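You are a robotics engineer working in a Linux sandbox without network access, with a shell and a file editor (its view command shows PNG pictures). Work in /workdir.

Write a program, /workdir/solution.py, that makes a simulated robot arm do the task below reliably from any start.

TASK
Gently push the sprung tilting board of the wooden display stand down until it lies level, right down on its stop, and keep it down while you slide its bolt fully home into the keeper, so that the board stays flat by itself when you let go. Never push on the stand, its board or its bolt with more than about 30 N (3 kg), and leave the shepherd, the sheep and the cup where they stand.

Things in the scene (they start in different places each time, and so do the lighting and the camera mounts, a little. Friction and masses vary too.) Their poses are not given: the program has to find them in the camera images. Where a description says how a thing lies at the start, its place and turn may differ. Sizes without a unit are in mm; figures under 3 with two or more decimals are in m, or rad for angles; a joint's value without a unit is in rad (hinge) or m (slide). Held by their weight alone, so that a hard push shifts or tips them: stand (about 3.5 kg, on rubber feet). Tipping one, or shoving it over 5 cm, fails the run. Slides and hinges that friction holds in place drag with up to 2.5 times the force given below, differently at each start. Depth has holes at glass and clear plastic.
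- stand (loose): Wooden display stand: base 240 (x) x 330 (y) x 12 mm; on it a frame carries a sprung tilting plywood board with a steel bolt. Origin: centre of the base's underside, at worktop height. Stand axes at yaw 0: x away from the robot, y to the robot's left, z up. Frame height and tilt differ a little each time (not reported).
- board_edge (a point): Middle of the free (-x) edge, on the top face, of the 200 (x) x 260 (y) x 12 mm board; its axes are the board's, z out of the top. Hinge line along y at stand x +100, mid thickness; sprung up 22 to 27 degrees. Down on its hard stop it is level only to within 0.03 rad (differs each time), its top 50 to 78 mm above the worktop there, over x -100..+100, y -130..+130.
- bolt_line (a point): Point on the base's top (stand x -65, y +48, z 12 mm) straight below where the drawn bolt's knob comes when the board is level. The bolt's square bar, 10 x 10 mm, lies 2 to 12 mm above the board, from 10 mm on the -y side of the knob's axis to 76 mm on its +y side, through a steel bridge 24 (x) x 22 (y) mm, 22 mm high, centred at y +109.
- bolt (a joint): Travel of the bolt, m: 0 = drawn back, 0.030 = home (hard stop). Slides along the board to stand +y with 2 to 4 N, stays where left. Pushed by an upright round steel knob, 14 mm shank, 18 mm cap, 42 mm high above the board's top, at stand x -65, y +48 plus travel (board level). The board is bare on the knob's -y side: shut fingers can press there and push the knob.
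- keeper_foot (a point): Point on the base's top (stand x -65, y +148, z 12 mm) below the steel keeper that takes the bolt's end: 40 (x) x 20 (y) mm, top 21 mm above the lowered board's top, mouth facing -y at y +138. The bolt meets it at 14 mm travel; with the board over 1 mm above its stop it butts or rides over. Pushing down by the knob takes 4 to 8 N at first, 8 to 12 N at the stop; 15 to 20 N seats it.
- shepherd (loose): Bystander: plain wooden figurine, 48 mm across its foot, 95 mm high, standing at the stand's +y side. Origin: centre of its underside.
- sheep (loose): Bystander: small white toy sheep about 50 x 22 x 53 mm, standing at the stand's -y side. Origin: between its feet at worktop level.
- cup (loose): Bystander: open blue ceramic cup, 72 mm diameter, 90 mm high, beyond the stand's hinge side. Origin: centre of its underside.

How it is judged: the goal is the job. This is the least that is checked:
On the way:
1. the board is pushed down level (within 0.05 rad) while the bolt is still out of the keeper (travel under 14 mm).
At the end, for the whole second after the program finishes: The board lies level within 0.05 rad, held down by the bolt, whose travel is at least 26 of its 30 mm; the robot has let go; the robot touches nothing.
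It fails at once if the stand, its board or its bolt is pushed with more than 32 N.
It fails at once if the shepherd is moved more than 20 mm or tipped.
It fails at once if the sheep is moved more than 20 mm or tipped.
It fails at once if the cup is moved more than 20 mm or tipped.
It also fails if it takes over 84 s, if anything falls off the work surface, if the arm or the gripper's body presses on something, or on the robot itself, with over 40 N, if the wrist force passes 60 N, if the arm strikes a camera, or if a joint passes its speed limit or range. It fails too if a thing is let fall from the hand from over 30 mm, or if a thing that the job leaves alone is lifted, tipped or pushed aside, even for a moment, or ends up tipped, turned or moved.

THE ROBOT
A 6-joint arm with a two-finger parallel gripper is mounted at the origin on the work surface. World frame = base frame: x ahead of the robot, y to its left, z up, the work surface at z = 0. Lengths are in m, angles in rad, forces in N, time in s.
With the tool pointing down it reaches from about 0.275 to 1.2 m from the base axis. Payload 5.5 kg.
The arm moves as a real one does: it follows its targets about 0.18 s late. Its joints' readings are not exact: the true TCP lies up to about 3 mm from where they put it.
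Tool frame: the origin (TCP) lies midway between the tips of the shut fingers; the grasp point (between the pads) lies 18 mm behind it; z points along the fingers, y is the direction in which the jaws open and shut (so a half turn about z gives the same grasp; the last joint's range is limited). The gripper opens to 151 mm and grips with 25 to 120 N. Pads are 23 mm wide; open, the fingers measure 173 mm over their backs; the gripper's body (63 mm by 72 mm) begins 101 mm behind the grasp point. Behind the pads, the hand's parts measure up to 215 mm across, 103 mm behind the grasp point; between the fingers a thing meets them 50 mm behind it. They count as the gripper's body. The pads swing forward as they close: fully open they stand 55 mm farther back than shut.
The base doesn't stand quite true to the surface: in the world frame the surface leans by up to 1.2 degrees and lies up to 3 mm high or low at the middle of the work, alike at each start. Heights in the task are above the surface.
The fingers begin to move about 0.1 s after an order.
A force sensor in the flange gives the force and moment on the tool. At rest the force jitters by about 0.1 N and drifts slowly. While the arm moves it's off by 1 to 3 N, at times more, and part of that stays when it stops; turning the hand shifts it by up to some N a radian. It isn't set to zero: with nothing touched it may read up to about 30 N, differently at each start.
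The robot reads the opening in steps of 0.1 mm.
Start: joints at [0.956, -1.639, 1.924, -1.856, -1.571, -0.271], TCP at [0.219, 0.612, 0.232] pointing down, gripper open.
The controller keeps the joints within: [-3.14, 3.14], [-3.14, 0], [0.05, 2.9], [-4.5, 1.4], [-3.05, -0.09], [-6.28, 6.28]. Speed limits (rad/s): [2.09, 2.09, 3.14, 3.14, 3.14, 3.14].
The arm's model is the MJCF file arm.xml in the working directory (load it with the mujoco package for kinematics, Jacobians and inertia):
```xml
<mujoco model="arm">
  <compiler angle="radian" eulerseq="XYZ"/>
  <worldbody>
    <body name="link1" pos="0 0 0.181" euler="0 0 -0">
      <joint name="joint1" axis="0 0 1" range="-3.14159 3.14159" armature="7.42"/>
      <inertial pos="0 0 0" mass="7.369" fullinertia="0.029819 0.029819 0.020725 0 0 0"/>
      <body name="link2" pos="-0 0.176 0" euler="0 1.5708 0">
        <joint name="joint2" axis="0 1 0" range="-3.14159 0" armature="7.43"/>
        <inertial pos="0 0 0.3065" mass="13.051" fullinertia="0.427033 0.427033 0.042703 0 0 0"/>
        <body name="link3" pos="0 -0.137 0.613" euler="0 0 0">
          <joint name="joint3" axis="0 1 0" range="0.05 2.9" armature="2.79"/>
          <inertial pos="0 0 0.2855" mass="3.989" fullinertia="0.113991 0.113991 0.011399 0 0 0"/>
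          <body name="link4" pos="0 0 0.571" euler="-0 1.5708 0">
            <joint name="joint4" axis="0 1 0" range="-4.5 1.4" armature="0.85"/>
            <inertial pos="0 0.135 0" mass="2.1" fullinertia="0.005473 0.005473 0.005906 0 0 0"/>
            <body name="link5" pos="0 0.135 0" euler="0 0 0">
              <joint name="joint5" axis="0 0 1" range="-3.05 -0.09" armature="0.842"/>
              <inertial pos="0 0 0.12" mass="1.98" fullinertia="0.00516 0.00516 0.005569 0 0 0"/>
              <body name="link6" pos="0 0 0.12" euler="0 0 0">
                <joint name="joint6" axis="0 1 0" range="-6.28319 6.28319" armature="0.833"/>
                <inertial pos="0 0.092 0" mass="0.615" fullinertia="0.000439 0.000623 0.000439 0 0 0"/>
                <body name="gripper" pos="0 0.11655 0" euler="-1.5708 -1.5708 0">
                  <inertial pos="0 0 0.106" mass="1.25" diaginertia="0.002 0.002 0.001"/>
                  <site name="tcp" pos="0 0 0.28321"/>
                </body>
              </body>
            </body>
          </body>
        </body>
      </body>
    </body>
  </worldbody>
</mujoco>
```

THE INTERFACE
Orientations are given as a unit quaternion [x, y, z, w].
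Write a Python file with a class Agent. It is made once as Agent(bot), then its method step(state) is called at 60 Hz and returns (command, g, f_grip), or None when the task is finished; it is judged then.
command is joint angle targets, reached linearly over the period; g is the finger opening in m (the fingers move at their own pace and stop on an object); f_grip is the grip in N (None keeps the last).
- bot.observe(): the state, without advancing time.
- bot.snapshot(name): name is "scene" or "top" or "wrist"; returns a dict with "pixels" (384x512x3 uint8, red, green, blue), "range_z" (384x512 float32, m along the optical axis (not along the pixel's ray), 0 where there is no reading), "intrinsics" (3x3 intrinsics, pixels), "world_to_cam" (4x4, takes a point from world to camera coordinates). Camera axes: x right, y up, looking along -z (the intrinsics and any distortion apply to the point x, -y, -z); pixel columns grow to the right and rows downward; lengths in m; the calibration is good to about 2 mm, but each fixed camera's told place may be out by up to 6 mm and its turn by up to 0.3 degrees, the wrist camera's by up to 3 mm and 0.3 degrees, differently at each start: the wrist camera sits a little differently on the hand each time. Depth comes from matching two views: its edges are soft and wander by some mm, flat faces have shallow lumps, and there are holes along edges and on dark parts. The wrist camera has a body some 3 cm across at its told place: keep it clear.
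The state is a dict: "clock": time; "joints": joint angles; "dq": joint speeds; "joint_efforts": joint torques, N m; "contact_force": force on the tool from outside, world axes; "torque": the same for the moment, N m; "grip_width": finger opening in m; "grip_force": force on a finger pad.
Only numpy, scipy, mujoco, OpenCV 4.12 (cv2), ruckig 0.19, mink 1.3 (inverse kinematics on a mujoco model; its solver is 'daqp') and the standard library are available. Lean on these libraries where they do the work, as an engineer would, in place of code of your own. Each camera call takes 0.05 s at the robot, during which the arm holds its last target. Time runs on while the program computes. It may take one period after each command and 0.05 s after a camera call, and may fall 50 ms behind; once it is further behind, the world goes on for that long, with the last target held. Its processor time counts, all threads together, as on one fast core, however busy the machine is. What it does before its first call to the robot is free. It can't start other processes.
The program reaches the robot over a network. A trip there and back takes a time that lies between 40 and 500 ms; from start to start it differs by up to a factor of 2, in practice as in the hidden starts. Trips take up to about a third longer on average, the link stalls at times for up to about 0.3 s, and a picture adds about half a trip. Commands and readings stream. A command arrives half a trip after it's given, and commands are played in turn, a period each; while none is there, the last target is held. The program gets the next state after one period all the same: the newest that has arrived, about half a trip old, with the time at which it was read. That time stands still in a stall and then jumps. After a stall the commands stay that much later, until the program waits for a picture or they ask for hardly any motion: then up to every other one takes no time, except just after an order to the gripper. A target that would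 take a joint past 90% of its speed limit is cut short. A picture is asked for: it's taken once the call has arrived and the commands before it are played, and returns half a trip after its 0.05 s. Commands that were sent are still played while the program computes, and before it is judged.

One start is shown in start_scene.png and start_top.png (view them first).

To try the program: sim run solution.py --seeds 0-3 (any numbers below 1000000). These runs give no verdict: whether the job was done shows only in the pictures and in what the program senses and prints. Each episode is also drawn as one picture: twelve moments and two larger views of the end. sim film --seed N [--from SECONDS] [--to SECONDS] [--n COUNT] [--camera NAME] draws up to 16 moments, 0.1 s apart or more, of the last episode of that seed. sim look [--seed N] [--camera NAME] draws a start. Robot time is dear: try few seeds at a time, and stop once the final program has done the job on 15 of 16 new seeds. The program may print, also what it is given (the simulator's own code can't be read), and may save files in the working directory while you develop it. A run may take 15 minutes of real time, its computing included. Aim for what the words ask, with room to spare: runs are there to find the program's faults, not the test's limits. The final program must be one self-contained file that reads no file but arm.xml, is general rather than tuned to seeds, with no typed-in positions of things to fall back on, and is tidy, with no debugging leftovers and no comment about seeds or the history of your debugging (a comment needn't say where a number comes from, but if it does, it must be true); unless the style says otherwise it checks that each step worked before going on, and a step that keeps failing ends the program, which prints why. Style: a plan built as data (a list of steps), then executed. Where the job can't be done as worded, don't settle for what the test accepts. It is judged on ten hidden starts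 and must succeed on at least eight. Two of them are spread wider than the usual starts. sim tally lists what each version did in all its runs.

View /workdir/start_scene.png

View /workdir/start_top.png

```bash
cd /workdir; ls -la; cat arm.xml; sim --help; sim run --help; sim look --help; sim film --help; nproc
```

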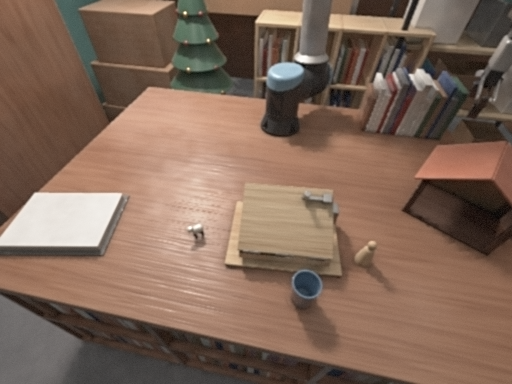

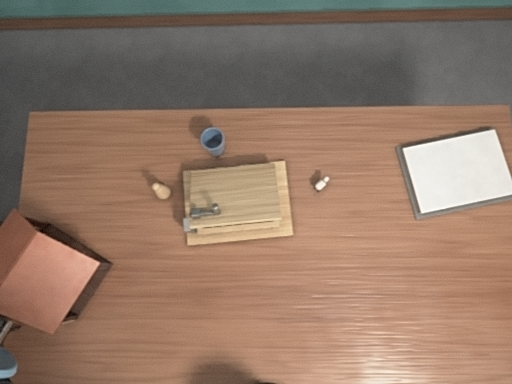

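```text
total 516
drwxr-xr-x  3 agent agent   4096 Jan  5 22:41 .
drwxr-xr-x 23 root  root    4096 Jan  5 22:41 ..
-rw-r--r--  1 agent agent   1917 Jan  1  1970 arm.xml
drwxr-xr-x  2 agent agent   4096 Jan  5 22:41 pics
-rw-r--r--  1 agent agent 264954 Jan  1  1970 start_scene.png
-rw-r--r--  1 agent agent 243421 Jan  1  1970 start_top.png
<mujoco model="arm">
  <compiler angle="radian" eulerseq="XYZ"/>
  <worldbody>
    <body name="link1" pos="0 0 0.181" euler="0 0 -0">
      <joint name="joint1" axis="0 0 1" range="-3.14159 3.14159" armature="7.42"/>
      <inertial pos="0 0 0" mass="7.369" fullinertia="0.029819 0.029819 0.020725 0 0 0"/>
      <body name="link2" pos="-0 0.176 0" euler="0 1.5708 0">
        <joint name="joint2" axis="0 1 0" range="-3.14159 0" armature="7.43"/>
        <inertial pos="0 0 0.3065" mass="13.051" fullinertia="0.427033 0.427033 0.042703 0 0 0"/>
        <body name="link3" pos="0 -0.137 0.613" euler="0 0 0">
          <joint name="joint3" axis="0 1 0" range="0.05 2.9" armature="2.79"/>
          <inertial pos="0 0 0.2855" mass="3.989" fullinertia="0.113991 0.113991 0.011399 0 0 0"/>
          <body name="link4" pos="0 0 0.571" euler="-0 1.5708 0">
            <joint name="joint4" axis="0 1 0" range="-4.5 1.4" armature="0.85"/>
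            <inertial pos="0 0.135 0" mass="2.1" fullinertia="0.005473 0.005473 0.005906 0 0 0"/>
            <body name="link5" pos="0 0.135 0" euler="0 0 0">
              <joint name="joint5" axis="0 0 1" range="-3.05 -0.09" armature="0.842"/>
              <inertial pos="0 0 0.12" mass="1.98" fullinertia="0.00516 0.00516 0.005569 0 0 0"/>
              <body name="link6" pos="0 0 0.12" euler="0 0 0">
                <joint name="joint6" axis="0 1 0" range="-6.28319 6.28319" armature="0.833"/>
                <inertial pos="0 0.092 0" mass="0.615" fullinertia="0.000439 0.000623 0.000439 0 0 0"/>
                <body name="gripper" pos="0 0.11655 0" euler="-1.5708 -1.5708 0">
                  <inertial pos="0 0 0.106" mass="1.25" diaginertia="0.002 0.002 0.001"/>
                  <site name="tcp" pos="0 0 0.28321"/>
                </body>
              </body>
            </body>
          </body>
        </body>
      </body>
    </body>
  </worldbody>
</mujoco>usage: sim [-h] {run,look,film,tally} ...

positional arguments:
  {run,look,film,tally}

options:
  -h, --help            show this help message and exit
usage: sim run [-h] [--seeds SEEDS] [--film] program

positional arguments:
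  program

options:
  -h, --help     show this help message and exit
  --seeds SEEDS
  --film
usage: sim look [-h] [--seed SEED] [--camera CAMERA]

options:
  -h, --help       show this help message and exit
  --seed SEED
  --camera CAMERA
usage: sim film [-h] [--seed SEED] [--from START] [--to STOP] [--n N]
                [--camera CAMERA]

options:
  -h, --help       show this help message and exit
  --seed SEED
  --from START
  --to STOP
  --n N
  --camera CAMERA
4
```

```bash
cd /workdir; mkdir -p data; cat > grab.py <<'E'
import numpy as np, pickle, time, os
class Agent:
    def __init__(s,bot):
        s.bot=bot
    def step(s,st):
        d={n:s.bot.snapshot(n) for n in ("scene","top","wrist")}
        d['st']=s.bot.observe()
        print(st,d['st'])
        for n in ("scene","top","wrist"):
            print(n,d[n].keys(),d[n]['intrinsics'],np.linalg.inv(d[n]['world_to_cam']))
        fn='data/g_%.4f.pkl'%st['contact_force'][0]
        print(fn)
        pickle.dump(d,open(fn,'wb'))
        return None
E
sim run grab.py --seeds 0-3; ls data pics; sim look --seed 1 --camera wrist
```

```text
seed 0: ran (2.01 s)
  peaks (forces smoothed over 0.04 s; joint_speed as a share of its limit): {'wrist_N': 0.04, 'joint_speed': 0.0}
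  printed:
    {'clock': 0.0, 'joints': array([ 0.95599847, -1.63870068,  1.92420294, -1.85629944, -1.5707983 ,
           -0.27100419]), 'dq': array([ 0.00019736, -0.00039894, -0.00071896, -0.00029974, -0.00083035,
            0.00024666]), 'joint_efforts': array([ 7.19813434e-01, -4.02860546e+01, -4.71647756e+01, -4.54203580e+00,
            5.82448272e-02,  8.71183508e-03]), 'contact_force': array([  4.19238438,   7.61192447, -12.72153269]), 'torque': array([ 0.1864749 , -0.24474986, -0.08450711]), 'grip_force': 0.0, 'grip_width': 0.150756} {'clock': 0.65, 'joints': array([ 0.95600033, -1.63869837,  1.92419938, -1.85630001, -1.57079792,
           -0.2710005 ]), 'dq': array([0.00039863, 0.00010091, 0.00052634, 0.00092981, 0.00079159,
           0.00063343]), 'joint_efforts': array([ 6.93068748e-01, -4.03451572e+01, -4.71529331e+01, -4.48771037e+00,
            7.42611513e-02,  2.73647099e-03]), 'contact_force': array([  4.1657104 ,   7.56864396, -12.61132515]), 'torque': array([ 0.18644173, -0.24804536, -0.09130152]), 'grip_force': 0.0, 'grip_width': 0.150756}
    scene dict_keys(['pixels', 'range_z', 'intrinsics', 'world_to_cam']) [[258.7490841    0.         252.17550886]
     [  0.         258.7490841  196.72484594]
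     [  0.           0.           1.        ]] [[-0.13458386 -0.78112714  0.60969466  1.07039936]
     [ 0.99090045 -0.10493228  0.08429425  0.06943367]
     [-0.00186788  0.61549136  0.78814142  0.7171294 ]
     [ 0.          0.          0.          1.        ]]
    top dict_keys(['pixels', 'range_z', 'intrinsics', 'world_to_cam']) [[395.1730077    0.         258.85589429]
     [  0.         395.1730077  198.45440616]
     [  0.           0.           1.        ]] [[-2.60929635e-02  9.76091686e-01 -2.15787344e-01  3.64291689e-01]
     [-9.99652093e-01 -2.46455028e-02  9.39635838e-03  5.64818063e-05]
     [ 3.85351970e-03  2.15957449e-01  9.76395171e-01  1.22862437e+00]
     [ 0.00000000e+00  0.00000000e+00  0.00000000e+00  1.00000000e+00]]
    wrist dict_keys(['pixels', 'range_z', 'intrinsics', 'world_to_cam']) [[322.5367331    0.         258.20159002]
     [  0.         322.5367331  196.08473844]
     [  0.           0.           1.        ]] [[ 9.41742362e-01  3.17376919e-01  1.11324819e-01  2.68060219e-01]
     [-3.36335062e-01  8.88437769e-01  3.12341250e-01  6.90961714e-01]
     [ 2.24729746e-04 -3.31587427e-01  9.43424469e-01  4.55003187e-01]
     [ 0.00000000e+00  0.00000000e+00  0.00000000e+00  1.00000000e+00]]
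    data/g_4.1924.pkl
seed 1: ran (2.28 s)
  peaks (forces smoothed over 0.04 s; joint_speed as a share of its limit): {'wrist_N': 0.04, 'joint_speed': 0.0}
  printed:
    {'clock': 0.0, 'joints': array([ 0.9560004 , -1.63869891,  1.92420025, -1.85630136, -1.57079775,
           -0.27099908]), 'dq': array([-4.56425621e-04,  6.19291014e-05, -5.79517714e-04,  5.43869630e-05,
            9.88936694e-04,  1.07158358e-03]), 'joint_efforts': array([ 7.24561760e-01, -4.03147677e+01, -4.71539383e+01, -4.53878401e+00,
            8.24412366e-02,  2.03439337e-02]), 'contact_force': array([ 1.01036763, -7.57454634, -3.28899587]), 'torque': array([-0.07842545,  0.03025609, -0.08640163]), 'grip_force': 0.0, 'grip_width': 0.150756} {'clock': 0.8917, 'joints': array([ 0.95599904, -1.63869878,  1.92420138, -1.85629932, -1.5708015 ,
           -0.27100073]), 'dq': array([ 0.00072159, -0.00026002,  0.00112488, -0.0001536 ,  0.00090435,
            0.00062107]), 'joint_efforts': array([ 7.04272972e-01, -4.03177042e+01, -4.71832663e+01, -4.51644726e+00,
            3.97844551e-02,  5.25706755e-04]), 'contact_force': array([ 1.14682465, -7.68499612, -3.54072042]), 'torque': array([-0.08513989,  0.02849964, -0.08627887]), 'grip_force': 0.0, 'grip_width': 0.150756}
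    scene dict_keys(['pixels', 'range_z', 'intrinsics', 'world_to_cam']) [[258.7490841    0.         252.17550886]
     [  0.         258.7490841  196.72484594]
     [  0.           0.           1.        ]] [[-0.07089965 -0.76968885  0.63447011  1.07411373]
     [ 0.99748171 -0.05352035  0.04653818  0.04552687]
     [-0.00186286  0.63617187  0.77154512  0.68051493]
     [ 0.          0.          0.          1.        ]]
    top dict_keys(['pixels', 'range_z', 'intrinsics', 'world_to_cam']) [[395.1730077    0.         258.85589429]
     [  0.         395.1730077  198.45440616]
     [  0.           0.           1.        ]] [[-0.04093535  0.97403129 -0.22268218  0.34559601]
     [-0.99915882 -0.04044964  0.00674367  0.0104492 ]
     [-0.00243886  0.22277092  0.97486777  1.25001074]
     [ 0.          0.          0.          1.        ]]
    wrist dict_keys(['pixels', 'range_z', 'intrinsics', 'world_to_cam']) [[322.5367331    0.         258.20159002]
     [  0.         322.5367331  196.08473844]
     [  0.           0.           1.        ]] [[ 9.41742439e-01  3.17377074e-01  1.11323719e-01  2.68060077e-01]
     [-3.36334843e-01  8.88437534e-01  3.12342153e-01  6.90961942e-01]
     [ 2.26067952e-04 -3.31587907e-01  9.43424299e-01  4.55005354e-01]
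     [ 0.00000000e+00  0.00000000e+00  0.00000000e+00  1.00000000e+00]]
    data/g_1.0104.pkl
seed 2: ran (2.07 s)
  peaks (forces smoothed over 0.04 s; joint_speed as a share of its limit): {'wrist_N': 0.04, 'joint_speed': 0.0}
  printed:
    {'clock': 0.0, 'joints': array([ 0.956003  , -1.63869884,  1.92420149, -1.85629962, -1.57079985,
           -0.27099753]), 'dq': array([-0.00057432, -0.00052835,  0.00082903,  0.00043485,  0.00053083,
           -0.00044852]), 'joint_efforts': array([ 7.19892095e-01, -4.03340689e+01, -4.71656313e+01, -4.54247231e+00,
            6.02316770e-02, -1.58195211e-02]), 'contact_force': array([ -0.3174397 ,  -2.6250225 , -11.00187101]), 'torque': array([ 0.09327772,  0.15083624, -0.03802031]), 'grip_force': 0.0, 'grip_width': 0.150756} {'clock': 0.7083, 'joints': array([ 0.95600223, -1.63870153,  1.92419965, -1.8563017 , -1.57080164,
           -0.27099709]), 'dq': array([-3.23841049e-04,  1.81842624e-04, -3.29404393e-04,  1.62853668e-04,
            2.12051537e-05, -3.81973703e-04]), 'joint_efforts': array([ 7.17753892e-01, -4.03456344e+01, -4.71910465e+01, -4.54682358e+00,
            8.61690988e-02,  1.09407546e-02]), 'contact_force': array([ -0.18217945,  -2.44518094, -11.17908778]), 'torque': array([ 0.09346372,  0.14822315, -0.03573322]), 'grip_force': 0.0, 'grip_width': 0.150756}
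    scene dict_keys(['pixels', 'range_z', 'intrinsics', 'world_to_cam']) [[258.7490841    0.         252.17550886]
     [  0.         258.7490841  196.72484594]
     [  0.           0.           1.        ]] [[-0.14879169 -0.77148557  0.61860412  1.08931904]
     [ 0.98860196 -0.10152639  0.11116901  0.07688068]
     [-0.02296064  0.62809427  0.77779843  0.70219182]
     [ 0.          0.          0.          1.        ]]
    top dict_keys(['pixels', 'range_z', 'intrinsics', 'world_to_cam']) [[395.1730077    0.         258.85589429]
     [  0.         395.1730077  198.45440616]
     [  0.           0.           1.        ]] [[-0.11066645  0.96957254 -0.21836214  0.35676641]
     [-0.99383095 -0.10635017  0.03145935  0.02696819]
     [ 0.00727927  0.22049655  0.97536059  1.25694012]
     [ 0.          0.          0.          1.        ]]
    wrist dict_keys(['pixels', 'range_z', 'intrinsics', 'world_to_cam']) [[322.5367331    0.         258.20159002]
     [  0.         322.5367331  196.08473844]
     [  0.           0.           1.        ]] [[ 9.41742253e-01  3.17377166e-01  1.11325030e-01  2.68055823e-01]
     [-3.36335365e-01  8.88437672e-01  3.12341200e-01  6.90960980e-01]
     [ 2.24614959e-04 -3.31587450e-01  9.43424460e-01  4.55006591e-01]
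     [ 0.00000000e+00  0.00000000e+00  0.00000000e+00  1.00000000e+00]]
    data/g_-0.3174.pkl
seed 3: ran (2.44 s)
  peaks (forces smoothed over 0.04 s; joint_speed as a share of its limit): {'wrist_N': 0.04, 'joint_speed': 0.0}
  printed:
    {'clock': 0.0, 'joints': array([ 0.95600113, -1.63869919,  1.92419956, -1.85629984, -1.57079515,
           -0.2710001 ]), 'dq': array([-0.00073002,  0.00036764,  0.00033128,  0.00062304, -0.0002288 ,
           -0.0002265 ]), 'joint_efforts': array([ 7.01565491e-01, -4.03664970e+01, -4.71705643e+01, -4.51790664e+00,
            7.05643793e-02, -3.18683965e-03]), 'contact_force': array([3.6895144 , 0.2025901 , 0.76923377]), 'torque': array([ 0.00441211, -0.04986354, -0.02246472]), 'grip_force': 0.0, 'grip_width': 0.150756} {'clock': 1.0333, 'joints': array([ 0.95600017, -1.63869873,  1.92419985, -1.85630126, -1.57080095,
           -0.27100176]), 'dq': array([-1.23955465e-04, -9.01359665e-05,  9.04084153e-05,  6.24035979e-04,
           -9.53258741e-04,  9.96630293e-04]), 'joint_efforts': array([ 6.84426601e-01, -4.03136461e+01, -4.71694337e+01, -4.50324692e+00,
            6.85592047e-02, -5.02621661e-03]), 'contact_force': array([3.77542448, 0.13292079, 0.52277342]), 'torque': array([ 0.00463357, -0.04508116, -0.02482462]), 'grip_force': 0.0, 'grip_width': 0.150756}
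    scene dict_keys(['pixels', 'range_z', 'intrinsics', 'world_to_cam']) [[258.7490841    0.         252.17550886]
     [  0.         258.7490841  196.72484594]
     [  0.           0.           1.        ]] [[-0.12381502 -0.77683145  0.61741618  1.08911012]
     [ 0.99221032 -0.0883107   0.08786296  0.06006741]
     [-0.01373026  0.62348546  0.78171438  0.70449354]
     [ 0.          0.          0.          1.        ]]
    top dict_keys(['pixels', 'range_z', 'intrinsics', 'world_to_cam']) [[395.1730077    0.         258.85589429]
     [  0.         395.1730077  198.45440616]
     [  0.           0.           1.        ]] [[ 2.31119280e-02  9.81623661e-01 -1.89422350e-01  3.70863841e-01]
     [-9.99732729e-01  2.27988271e-02 -3.83208556e-03  1.09619268e-02]
     [ 5.56941571e-04  1.89460290e-01  9.81888226e-01  1.25592820e+00]
     [ 0.00000000e+00  0.00000000e+00  0.00000000e+00  1.00000000e+00]]
    wrist dict_keys(['pixels', 'range_z', 'intrinsics', 'world_to_cam']) [[322.5367331    0.         258.20159002]
     [  0.         322.5367331  196.08473844]
     [  0.           0.           1.        ]] [[ 9.41742369e-01  3.17377328e-01  1.11323591e-01  2.68058945e-01]
     [-3.36335040e-01  8.88437547e-01  3.12341907e-01  6.90961446e-01]
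     [ 2.26182092e-04 -3.31587632e-01  9.43424396e-01  4.55004855e-01]
     [ 0.00000000e+00  0.00000000e+00  0.00000000e+00  1.00000000e+00]]
    data/g_3.6895.pkl
4 run
data:
g_-0.3174.pkl
g_1.0104.pkl
g_3.6895.pkl
g_4.1924.pkl

pics:
picture: /workdir/pics/look_1.png
```

```bash
cd /workdir; cat > viz.py <<'E'
import numpy as np,pickle,glob,cv2
def cloud(s):
    K=s['intrinsics'];T=np.linalg.inv(s['world_to_cam']);z=s['range_z']
    v,u=np.mgrid[:384,:512]
    p=np.stack([(u-K[0,2])/K[0,0]*z,-(v-K[1,2])/K[1,1]*z,-z],-1)
    return p@T[:3,:3].T+T[:3,3]
if __name__=='__main__':
  rows=[]
  for f in sorted(glob.glob('data/g_*')):
    d=pickle.load(open(f,'rb'));r=[]
    for n in('top','scene'):
        P=cloud(d[n]);h=cv2.applyColorMap(np.clip((P[...,2]+.02)/.2*255,0,255).astype('u1'),cv2.COLORMAP_TURBO);h[d[n]['range_z']==0]=0
        r+=[d[n]['pixels'][...,::-1],h]
    rows.append(np.hstack(r))
  cv2.imwrite('pics/v.png',np.vstack(rows))
E
python viz.py
```

View /workdir/pics/v.png

View /workdir/pics/look_1.png

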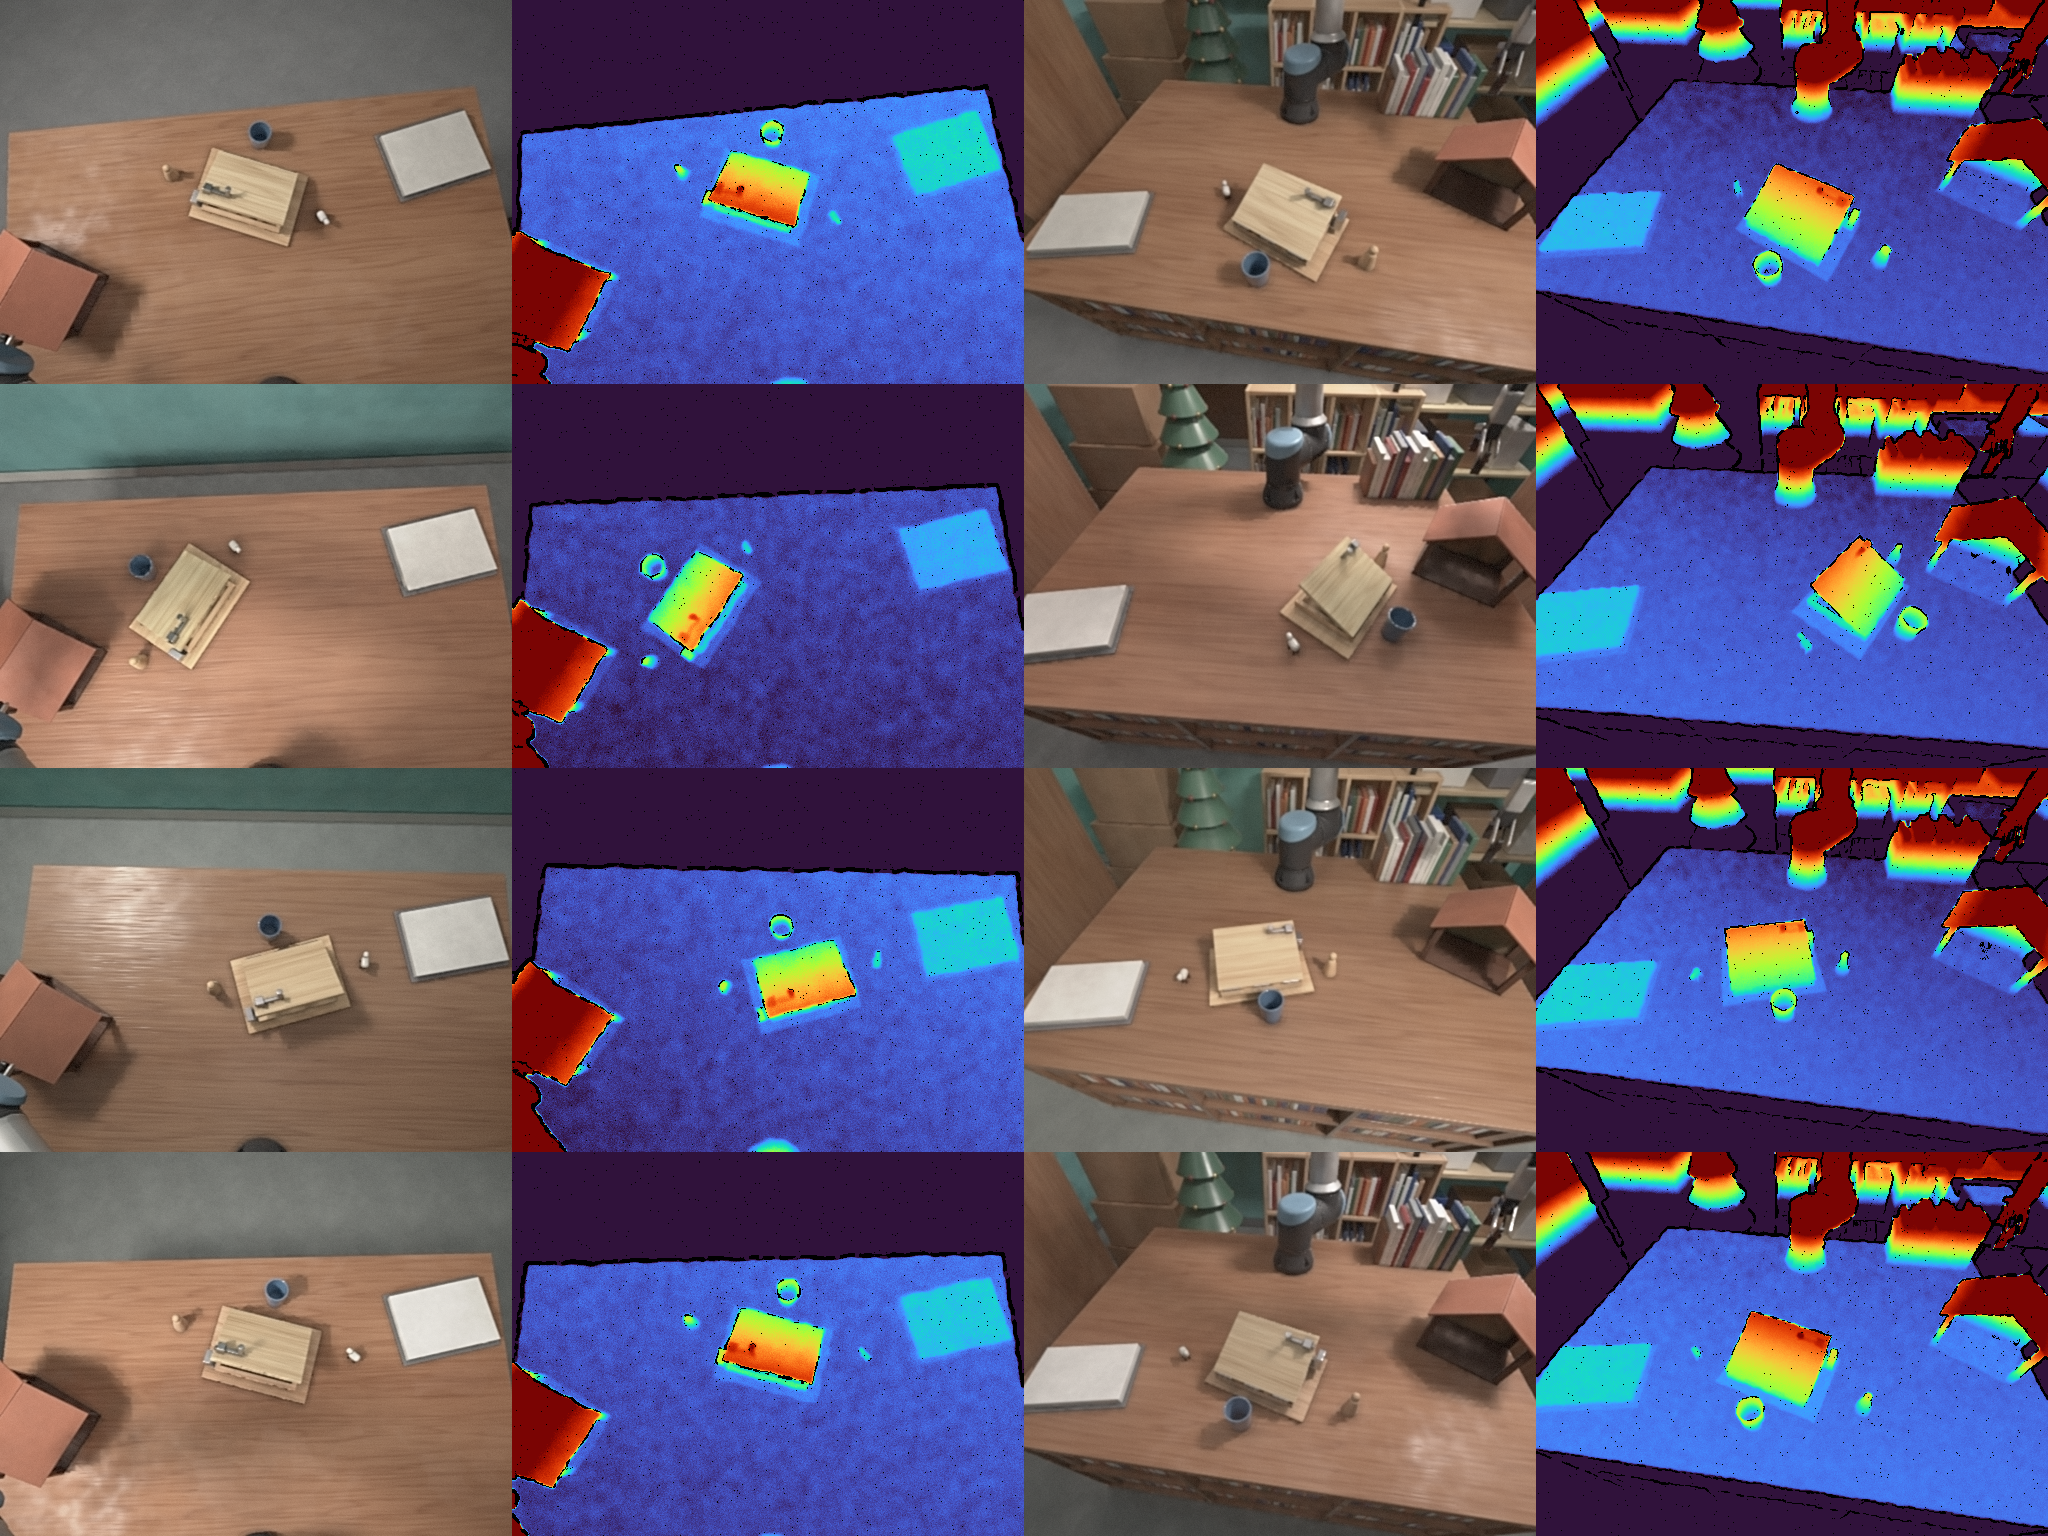

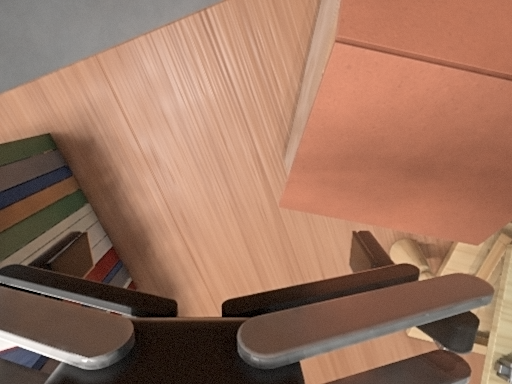

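```bash
cd /workdir; cat > base.py <<'E'
from dataclasses import dataclass
import cv2, mink, mujoco
import numpy as np
from ruckig import InputParameter, Ruckig, Trajectory
from scipy.spatial.transform import Rotation
cv2.setNumThreads(1)
DT=1/60
UP=np.array([0,0,1.])
def unit(v): return v/np.linalg.norm(v)
def point_cloud(shot):
    k, depth = shot["intrinsics"], shot["range_z"]
    pose = np.linalg.inv(shot["world_to_cam"])
    v, u = np.indices(depth.shape)
    local = np.stack([(u - k[0, 2]) / k[0, 0] * depth, (k[1, 2] - v) / k[1, 1] * depth, -depth], -1)
    cloud = local @ pose[:3, :3].T + pose[:3, 3]
    cloud[depth <= 0] = np.nan
    return cloud
def fit_plane(points, bands):
    near = points
    for band in (*bands, None):
        centre = near.mean(0)
        normal = np.linalg.eigh(np.cov(near.T))[1][:, 0]
        if band: near = points[np.abs((points - centre) @ normal) < band]
        if len(near)<10: break
    return centre, normal * np.sign(normal[2])
def find_worktop(cloud):
    pts = cloud[::3, ::3].reshape(-1, 3)
    return fit_plane(pts[np.abs(pts[:, 2]) < 0.035], (0.015, 0.008, 0.005, 0.005))
def find_board(cloud, top):
    origin, up = top
    height = (cloud - origin) @ up
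    valid = np.isfinite(height)
    smooth = cv2.blur(np.nan_to_num(cloud), (7, 7)) / np.maximum(cv2.blur(valid.astype(float), (7, 7)), 1e-6)[..., None]
    normals = np.cross(cv2.Sobel(smooth, -1, 1, 0, ksize=5), cv2.Sobel(smooth, -1, 0, 1, ksize=5))
    slope = np.arccos(np.abs(normals @ up) / (np.linalg.norm(normals, axis=-1) + 1e-12))
    mask = (height > 0.04) & (height < 0.19) & (slope > 0.2) & (slope < 0.7)
    count, labels, stats, _ = cv2.connectedComponentsWithStats(mask.astype(np.uint8), connectivity=4)
    out=[]
    for i in range(1, count):
        if stats[i, cv2.CC_STAT_AREA] < 500: continue
        centre, normal = fit_plane(cloud[labels == i], (0.01, 0.006, 0.004))
        tilt=np.arccos(normal@up)
        flat = (np.abs((cloud - centre) @ normal) < 0.006)&(height>0.04)
        flat = cv2.morphologyEx(cv2.medianBlur(flat.astype(np.uint8),3), cv2.MORPH_OPEN, np.ones((5, 5)))
        parts = cv2.connectedComponents(flat)[1]
        votes=np.bincount(parts[labels==i],minlength=2)[1:]
        face = cloud[(parts == 1+votes.argmax()) & valid]
        if len(face)<100: continue
        y = unit(np.cross(up, normal)); x = np.cross(y, normal)
        axes=np.column_stack([x,y,normal])
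        lo, hi = np.percentile((face - centre) @ axes, [2, 98], axis=0)
        size=(hi-lo)[:2]/.96
        mid=centre+axes[:,:2]@((lo+hi)[:2]/2)
        out.append((np.abs(size-[.2,.26]).max(),size,tilt,mid,axes))
    return sorted(out,key=lambda o:o[0])
class Arm:
    def __init__(s):
        s.model=mujoco.MjModel.from_xml_path("arm.xml")
        s.cfg=mink.Configuration(s.model); s.meas=mink.Configuration(s.model)
        s.task=mink.FrameTask("tcp","site",1.0,0.5)
        s.limits=[mink.ConfigurationLimit(s.model)]
    def fk(s,q):
        s.meas.update(q); T=s.meas.get_transform_frame_to_world("tcp","site")
        return T.translation().copy(),T.rotation().as_matrix()
    def start(s,q):
        s.cfg.update(q); s.pos,s.rot=s.fk(q)
    def aim(s,pos,rot=None):
        s.pos=pos; s.rot=s.rot if rot is None else rot
        s.task.set_target(mink.SE3.from_rotation_and_translation(mink.SO3.from_matrix(s.rot),pos))
        for _ in range(2):
            s.cfg.integrate_inplace(mink.solve_ik(s.cfg,[s.task],DT,"daqp",damping=1e-8,limits=s.limits),DT)
def profile(dist,v,a):
    i=InputParameter(1); i.current_position=[0]; i.target_position=[dist]; i.max_velocity=[v]; i.max_acceleration=[a]; i.max_jerk=[a*6]
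    t=Trajectory(1); Ruckig(1).calculate(i,t)
    return [t.at_time(min(k*DT,t.duration))[0][0] for k in range(1,int(t.duration/DT)+2)]
E
cat > t1.py <<'E'
from base import *
import glob,pickle,time
np.set_printoptions(precision=4,suppress=True)
for f in sorted(glob.glob('data/g_*')):
    d=pickle.load(open(f,'rb'))
    for n in('top','scene'):
        t=time.time();c=point_cloud(d[n]);top=find_worktop(c);r=find_board(c,top)
        print(n,top,time.time()-t)
        for o in r: print('   ',o[:4],np.degrees(np.arctan2(-o[4][0,1],o[4][1,1])))
    c=point_cloud(d['scene']).reshape(-1,3);m=(c[:,0]>.3)&(c[:,0]<.8)&(c[:,1]>.3)&(c[:,1]<.9)&(c[:,2]<.4);print('stable',np.percentile(c[m,2],[99,99.9]))
a=Arm();p,R=a.fk(d['st']['joints']);T=np.linalg.inv(d['wrist']['world_to_cam']);print(p,R,R.T@(T[:3,3]-p),R.T@T[:3,:3])
E
python t1.py
```

```text
top (array([ 0.4629, -0.0322,  0.0026]), array([-0.0161,  0.006 ,  0.9999])) 0.09390377998352051
    (np.float64(0.01736305004391861), array([0.1966, 0.2426]), np.float64(0.4363543917034161), array([0.6559, 0.0132, 0.1135])) -24.119510802177047
    (np.float64(0.053867270868852096), array([0.1759, 0.2061]), np.float64(0.5378685523710692), array([0.3887, 0.5801, 0.1955])) -120.64386641451192
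scene (array([ 0.5696,  0.0512, -0.0052]), array([-0.0124,  0.0025,  0.9999])) 0.056288957595825195
    (np.float64(0.008394660268224996), array([0.1945, 0.2516]), np.float64(0.4314934978408887), array([0.6548, 0.0195, 0.101 ])) -23.57050554447144
    (np.float64(0.04994311971597562), array([0.1759, 0.2101]), np.float64(0.5336795407661411), array([0.3816, 0.5831, 0.19  ])) -121.28660741121166
stable [0.23   0.3472]
top (array([ 0.4605, -0.0363, -0.0091]), array([-0.0109,  0.0023,  0.9999])) 0.038191795349121094
    (np.float64(0.011460474153787398), array([0.1955, 0.2485]), np.float64(0.41334385126918965), array([0.5752, 0.2339, 0.094 ])) 55.90059947425971
    (np.float64(0.05238626011526479), array([0.1743, 0.2076]), np.float64(0.5268026535699967), array([0.3775, 0.5883, 0.187 ])) -121.35060828898061
scene (array([ 0.5851,  0.0094, -0.0009]), array([-0.0136,  0.0049,  0.9999])) 0.03541374206542969
    (np.float64(0.008526363310270457), array([0.1959, 0.2515]), np.float64(0.41351536210240636), array([0.5892, 0.2223, 0.0978])) 55.00355996830372
    (np.float64(0.04959633742537192), array([0.1733, 0.2104]), np.float64(0.5554818605268581), array([0.3876, 0.5728, 0.1917])) -122.0123950304423
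stable [0.2324 0.3465]
top (array([ 0.4604, -0.0128, -0.0027]), array([-0.0136,  0.0097,  0.9999])) 0.04958343505859375
    (np.float64(0.00981241188724874), array([0.1965, 0.2502]), np.float64(0.4140583118299659), array([ 0.569 , -0.0782,  0.0971])) 16.014662610438773
    (np.float64(0.05331404944165105), array([0.1728, 0.2067]), np.float64(0.5424373421703089), array([0.3828, 0.5778, 0.1894])) -121.09661801912962
scene (array([ 0.582 ,  0.0512, -0.0007]), array([-0.015 ,  0.008 ,  0.9999])) 0.040685176849365234
    (np.float64(0.010309831620175763), array([0.1964, 0.2497]), np.float64(0.41656423951743704), array([ 0.5748, -0.0721,  0.0952])) 16.36104226654594
    (np.float64(0.05048429071508989), array([0.1751, 0.2095]), np.float64(0.5274261751381384), array([0.3876, 0.5777, 0.1904])) -120.61966909936268
    (np.float64(0.08814661837823623), array([0.2626, 0.3481]), np.float64(0.037196568572300547), array([-0.87  ,  0.9827,  0.1468])) -1.4478987333360835
stable [0.2306 0.3421]
top (array([ 0.469 , -0.0119, -0.0017]), array([-0.0131,  0.0048,  0.9999])) 0.043230533599853516
    (np.float64(0.010797608899903083), array([0.1951, 0.2492]), np.float64(0.43684549088250596), array([ 0.6336, -0.0229,  0.1127])) -15.69650235512979
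    (np.float64(0.051669370036625056), array([0.1727, 0.2083]), np.float64(0.5370832081599846), array([0.3874, 0.5803, 0.1916])) -121.21256033892865
scene (array([0.5697, 0.0552, 0.0064]), array([-0.0092,  0.0027,  1.    ])) 0.03938126564025879
    (np.float64(0.00811632297425735), array([0.1954, 0.2519]), np.float64(0.4438625686645951), array([ 0.6332, -0.0252,  0.1158])) -16.32763761290221
    (np.float64(0.023462231267982497), array([0.2235, 0.2737]), np.float64(0.04653606811019258), array([-0.8403,  1.0221,  0.1682])) -6.911047742930956
    (np.float64(0.05090532358994013), array([0.1718, 0.2091]), np.float64(0.5678724809546305), array([0.384 , 0.5749, 0.2014])) -122.33933643223502
stable [0.2419 0.3576]
[0.2191 0.612  0.232 ] [[ 0.3371  0.9415  0.    ]
 [ 0.9415 -0.3371 -0.    ]
 [-0.      0.     -1.    ]] [ 0.0909  0.0195 -0.223 ] [[ 0.0008  0.9434  0.3316]
 [ 1.     -0.0007 -0.0005]
 [-0.0002  0.3316 -0.9434]]
```

```bash
cd /workdir; cat base.py > grab2.py; cat >> grab2.py <<'E'
import pickle
class Agent:
    def __init__(s,bot):
        s.bot=bot; s.arm=Arm(); s.gen=s.run()
    def step(s,st):
        s.st=st
        try: next(s.gen)
        except StopIteration: return None
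        return s.arm.cfg.q,0.0,25.
    def move(s,p,R=None,v=.3,a=.6):
        p0,R0=s.arm.pos,s.arm.rot; R=R0 if R is None else R
        rv=Rotation.from_matrix(R@R0.T).as_rotvec(); L=max(np.linalg.norm(p-p0),np.linalg.norm(rv)*.3,1e-6)
        for d in profile(L,v,a):
            s.arm.aim(p0+(p-p0)*d/L,Rotation.from_rotvec(rv*d/L).as_matrix()@R0); yield
        for _ in range(40): yield
    def run(s):
        s.arm.start(s.st['joints'])
        sh=s.bot.snapshot('top');c=point_cloud(sh);top=find_worktop(c);_,_,tilt,mid,ax=find_board(c,top)[0]
        y=unit(ax[:,1]*[1,1,0]);x=np.cross(y,UP)
        RA=np.column_stack([x,-y,-UP]);RB=np.column_stack([y,x,-UP])
        log=dict(top=top,mid=mid,ax=ax,v=[])
        yield from s.move(s.arm.pos*[1,1,0]+.36*UP)
        yield from s.move(mid*[1,1,0]+.36*UP,RB)
        for p,R in [(mid+.14*UP-.03*x+.04*y,RB),(mid+.09*UP-.05*x+.07*y,RB),(mid+.14*UP+.02*x+.04*y,RA),(mid+.09*UP-.06*x+.1*y,RA)]:
            yield from s.move(p,R)
            log['v'].append((s.bot.snapshot('wrist'),s.bot.observe(),s.bot.snapshot('scene')))
        pickle.dump(log,open('data/w_%.3f.pkl'%mid[1],'wb'))
E
sim run grab2.py --seeds 0-1
cat > v2.py <<'E'
from base import *
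import glob,pickle
for k,f in enumerate(sorted(glob.glob('data/w_*'))):
    d=pickle.load(open(f,'rb'));rows=[]
    for w,st,sc in d['v']:
        P=point_cloud(w);h=cv2.applyColorMap(np.clip(np.nan_to_num(P[...,2]+.02)/.22*255,0,255).astype('u1'),cv2.COLORMAP_TURBO);h[w['range_z']==0]=0
        rows.append(np.hstack([w['pixels'][...,::-1],h,sc['pixels'][...,::-1]]))
    cv2.imwrite('pics/v%d.png'%k,np.vstack(rows))
E
python v2.py; ls pics
```

View /workdir/pics/v0.png

```text
seed 0: ran (16.97 s)
  peaks (forces smoothed over 0.04 s; joint_speed as a share of its limit): {'wrist_N': 1.22, 'joint_speed': 0.31}
seed 1: ran (17.07 s)
  peaks (forces smoothed over 0.04 s; joint_speed as a share of its limit): {'wrist_N': 1.21, 'joint_speed': 0.41}
seed 0 drawn, picture: /workdir/pics/film_6_0.png
seed 1 drawn, picture: /workdir/pics/film_6_1.png
2 run
film_6_0.png
film_6_1.png
look_1.png
v.png
v0.png
v1.png
```

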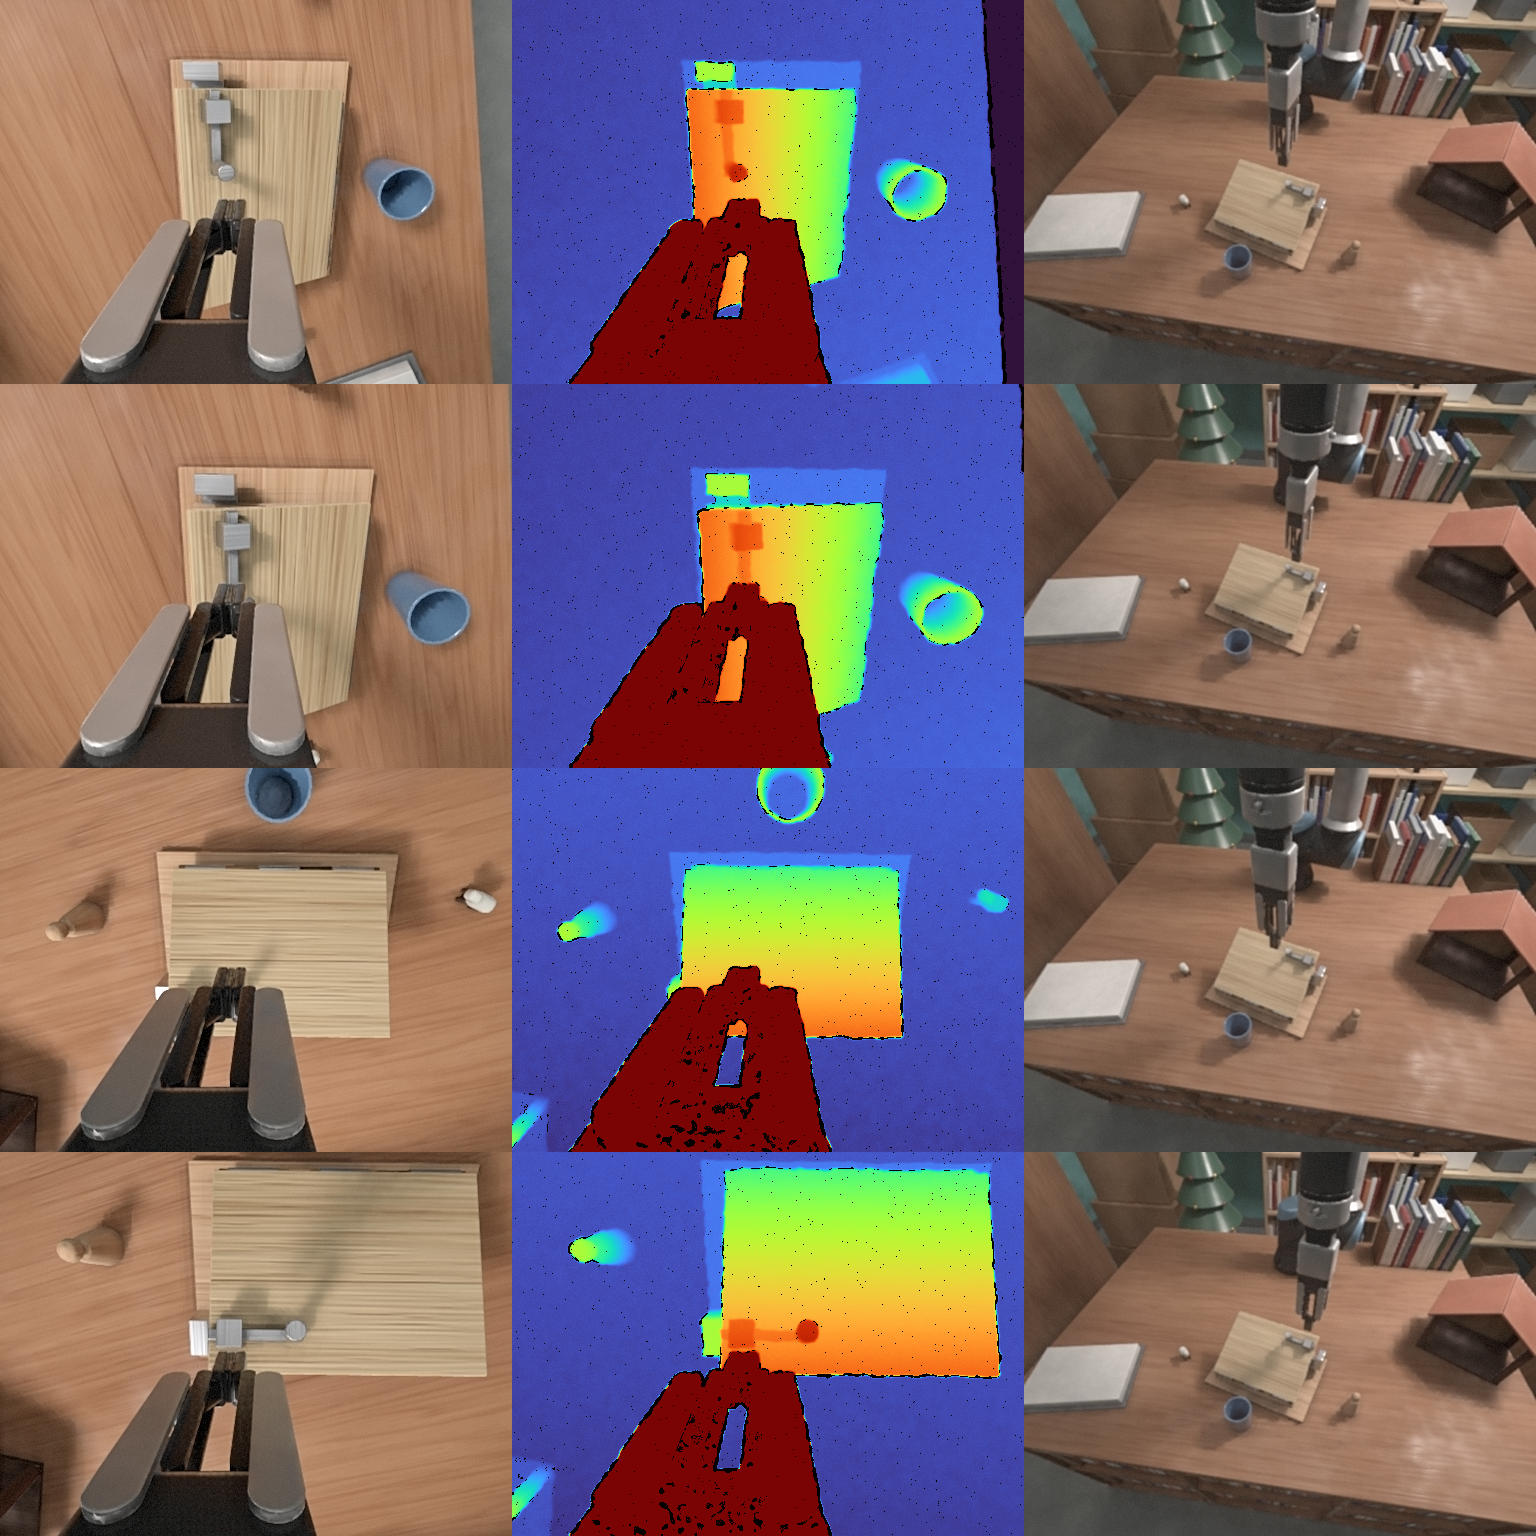

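```bash
cd /workdir; cat > t2.py <<'E'
from base import *
import glob,pickle
np.set_printoptions(precision=1,suppress=True,linewidth=160)
a=Arm()
for k,f in enumerate(sorted(glob.glob('data/w_*'))):
    d=pickle.load(open(f,'rb'))
    for j,(w,st,sc) in enumerate(d['v']):
        c=point_cloud(w);p,R=a.fk(st['joints']);L=(c-p)@R
        if j==3:
            for z in np.arange(0.005,-.09,-.005):
                m=(L[...,2]<z)&(L[...,2]>z-.005)&(abs(L[...,0])<.04)
                if m.sum()>5: print(round(z*1e3),m.sum(),'x',np.percentile(L[m][:,0],[5,50,95])*1e3,'y',np.percentile(L[m][:,1],[1,99])*1e3)
        c[L[...,2]<.01]=np.nan
        top=find_worktop(c);_,size,tilt,mid,ax=find_board(c,top)[0]
        B=(c-mid)@ax;m=(abs(B[...,2]-.042)<.004)&(abs(B[...,0]+.065)<.03)&(abs(B[...,1])<.13)
        print('up',top[1]*1e3,'size',size*1e3,'tilt',np.degrees(tilt).round(2),'mid',mid*1e3,'yaw',np.degrees(np.arctan2(-ax[0,1],ax[1,1])).round(2))
        if m.sum(): print('   knob',m.sum(),B[m].mean(0)*1e3,c[m].mean(0)*1e3,np.ptp(B[m],axis=0)*1e3)
        hinge=mid+ax@[.1,0,-.006];S=np.column_stack([np.cross(ax[:,1],top[1]),ax[:,1],top[1]]);Q=(c-hinge)@S
        m=(abs(Q[...,0]+.165)<.015)&(abs(Q[...,1]-.15)<.04)&(abs(Q[...,2]-.027)<.01)
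        if m.sum():print('   keeper',m.sum(),np.percentile(Q[m][:,2],[10,25,50,75,90])*1e3,np.median(c[m],0)*1e3,'hinge h',(hinge-top[0])@top[1]*1e3)
    w,st,sc=d['v'][2]
    if k==0: cv2.imwrite('pics/z.png',np.hstack([cv2.resize(x[...,::-1],(600,600),interpolation=cv2.INTER_CUBIC) for x in (w['pixels'][180:280,180:280],sc['pixels'][100:200,200:300])]))
E
python t2.py
```

View /workdir/pics/z.png

```text
up [ -8.   10.2 999.9] size [201.2 240.3] tilt 25.4 mid [633.4 -19.4 111.4] yaw -16.12
   knob 204 [-65.6  38.9  41.6] [603.8  30.1 176.4] [ 54.8 144.1   7.7]
   keeper 467 [28.  29.4 30.2 30.8 31.3] [597.  133.5  91.4] hinge h 63.72050766075176
up [ -8.3  10.1 999.9] size [149.4 250.8] tilt 25.43 mid [654.6 -29.  101. ] yaw -16.13
   knob 17 [-83.   51.3  41.2] [613.2  36.9 172.9] [50.7 71.9  7.5]
   keeper 86 [18.9 24.  29.1 33.8 35.2] [615.6 122.5  80. ] hinge h 52.92869891968288
up [-13.3   7.  999.9] size [196.8 255.4] tilt 25.43 mid [633.  -29.7 109.6] yaw -16.17
   knob 15 [-60.5  42.7  41.3] [608.6  22.  172.1] [ 50.7 127.6   7.2]
   keeper 36 [20.9 25.1 30.7 32.6 33.6] [613.5 138.7  90.5] hinge h 61.91401501476602
5 25 x [-7.1  7.9  9. ] y [-12.7  16.7]
0 17 x [-29.9   8.9  10.5] y [-21.1  32.9]
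-5 59 x [-6.1 10.5 11.3] y [-38.2  10.8]
-10 76 x [-1.3 10.8 11.5] y [-31.7  19.5]
-15 91 x [ 1.6 10.6 11.6] y [-25.7  29.1]
-20 95 x [ 3.4 10.7 11.6] y [-13.4  29.1]
-25 100 x [-16.5  10.5  11.8] y [-41.8  36.1]
-30 112 x [-15.8  10.6  12.1] y [-42.   17.5]
-35 344 x [-11.2   5.9  12.1] y [-28.8  17. ]
-40 466 x [-8.8  5.8 12.6] y [-16.5  18. ]
-45 300 x [-9.7  5.3 13.1] y [-38.9  32.4]
-50 288 x [-11.1   3.2  13.5] y [-32.1  28.8]
-55 248 x [-11.6  12.3  17.4] y [-39.9  32. ]
-60 311 x [-11.2  12.6  19.6] y [-30.6  33.9]
-65 418 x [-10.9  13.   20.2] y [-32.4  32.2]
-70 442 x [-10.7  17.6  20.2] y [-32.9  31.6]
-75 505 x [-10.7  15.   20.4] y [-30.1  32.9]
-80 574 x [-10.5  16.9  20.5] y [-31.7  32. ]
-85 627 x [-10.8  18.3  20.5] y [-34.7  34.2]
up [-13.6   7.2 999.9] size [198.4 255.2] tilt 25.42 mid [631.3 -28.7 110.8] yaw -16.13
   knob 340 [-67.5  56.7  41.8] [604.8  38.2 176.7] [32.6 70.2  7.5]
   keeper 435 [29.7 30.4 31.1 31.7 32.3] [599.3 134.8  92. ] hinge h 62.963198093820715
up [-13.5  12.6 999.8] size [152.1 247.7] tilt 23.93 mid [588.8 243.8  89.1] yaw 54.69
   knob 178 [-88.8  39.8  41.2] [518.2 215.1 162.2] [ 44.  145.8   6. ]
   keeper 238 [21.7 31.7 35.3 36.  36.6] [425.9 256.7  75.9] hinge h 45.37059716001817
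up [-13.4  12.6 999.8] size [148.9 252.3] tilt 23.88 mid [589.9 244.1  88.7] yaw 54.77
   knob 8 [-75.7  54.8  40.9] [513.9 233.6 155.9] [47.4 90.9  5.8]
   keeper 237 [23.4 32.2 35.6 36.3 36.8] [425.1 257.3  75.9] hinge h 45.07352350553188
up [-13.2  10.9 999.9] size [197.  255.1] tilt 23.85 mid [583.2 226.9  97.6] yaw 54.72
   knob 16 [-60.1  48.   41.8] [521.2 224.2 159.4] [ 52.3 106.8   7.3]
   keeper 1 [29.5 29.5 29.5 29.5 29.5] [398.5 264.8  78.4] hinge h 53.789982438378544
5 20 x [-8.1  9.1 10.4] y [-67.1  18.6]
0 33 x [-0.4 10.5 11.8] y [-34.7  23.6]
-5 78 x [-4.2 11.2 12.2] y [-32.2  32.7]
-10 90 x [-26.5  11.1  12. ] y [-29.5   8.4]
-15 95 x [-24.6  11.2  12.1] y [-27.1   9.5]
-20 99 x [-6.5 11.3 12. ] y [-31.7  24.3]
-25 81 x [ 0.6 11.4 12.2] y [-29.9  10.6]
-30 111 x [-13.2  11.5  12.4] y [-27.6  11. ]
-35 355 x [-10.    5.2  12.3] y [-18.7  18.2]
-40 492 x [-8.3  7.  12.8] y [-26.6  13.4]
-45 283 x [-9.6  5.9 13.9] y [-41.2  20.1]
-50 273 x [-9.6  5.6 15.1] y [-39.7  28.8]
-55 241 x [-10.4  12.4  17.5] y [-47.8  29.9]
-60 295 x [-10.4  13.1  20.5] y [-34.8  29.2]
-65 420 x [-10.6  13.6  21.2] y [-37.7  28.9]
-70 484 x [-10.6  15.7  21.2] y [-35.7  29.1]
-75 550 x [-10.6  18.   21.2] y [-36.7  30.9]
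-80 573 x [-10.4  17.3  21.2] y [-40.5  29.3]
-85 621 x [-10.1  18.7  21.3] y [-38.  29.]
up [-12.7  11.1 999.9] size [197.5 254.7] tilt 23.85 mid [581.5 225.7  98.4] yaw 54.71
   knob 300 [-67.3  54.4  41.6] [510.5 221.3 162.8] [32.4 71.9  6.6]
   keeper 469 [25.6 26.1 26.6 27.2 27.8] [417.3 249.3  76.8] hinge h 54.60378916197773
```

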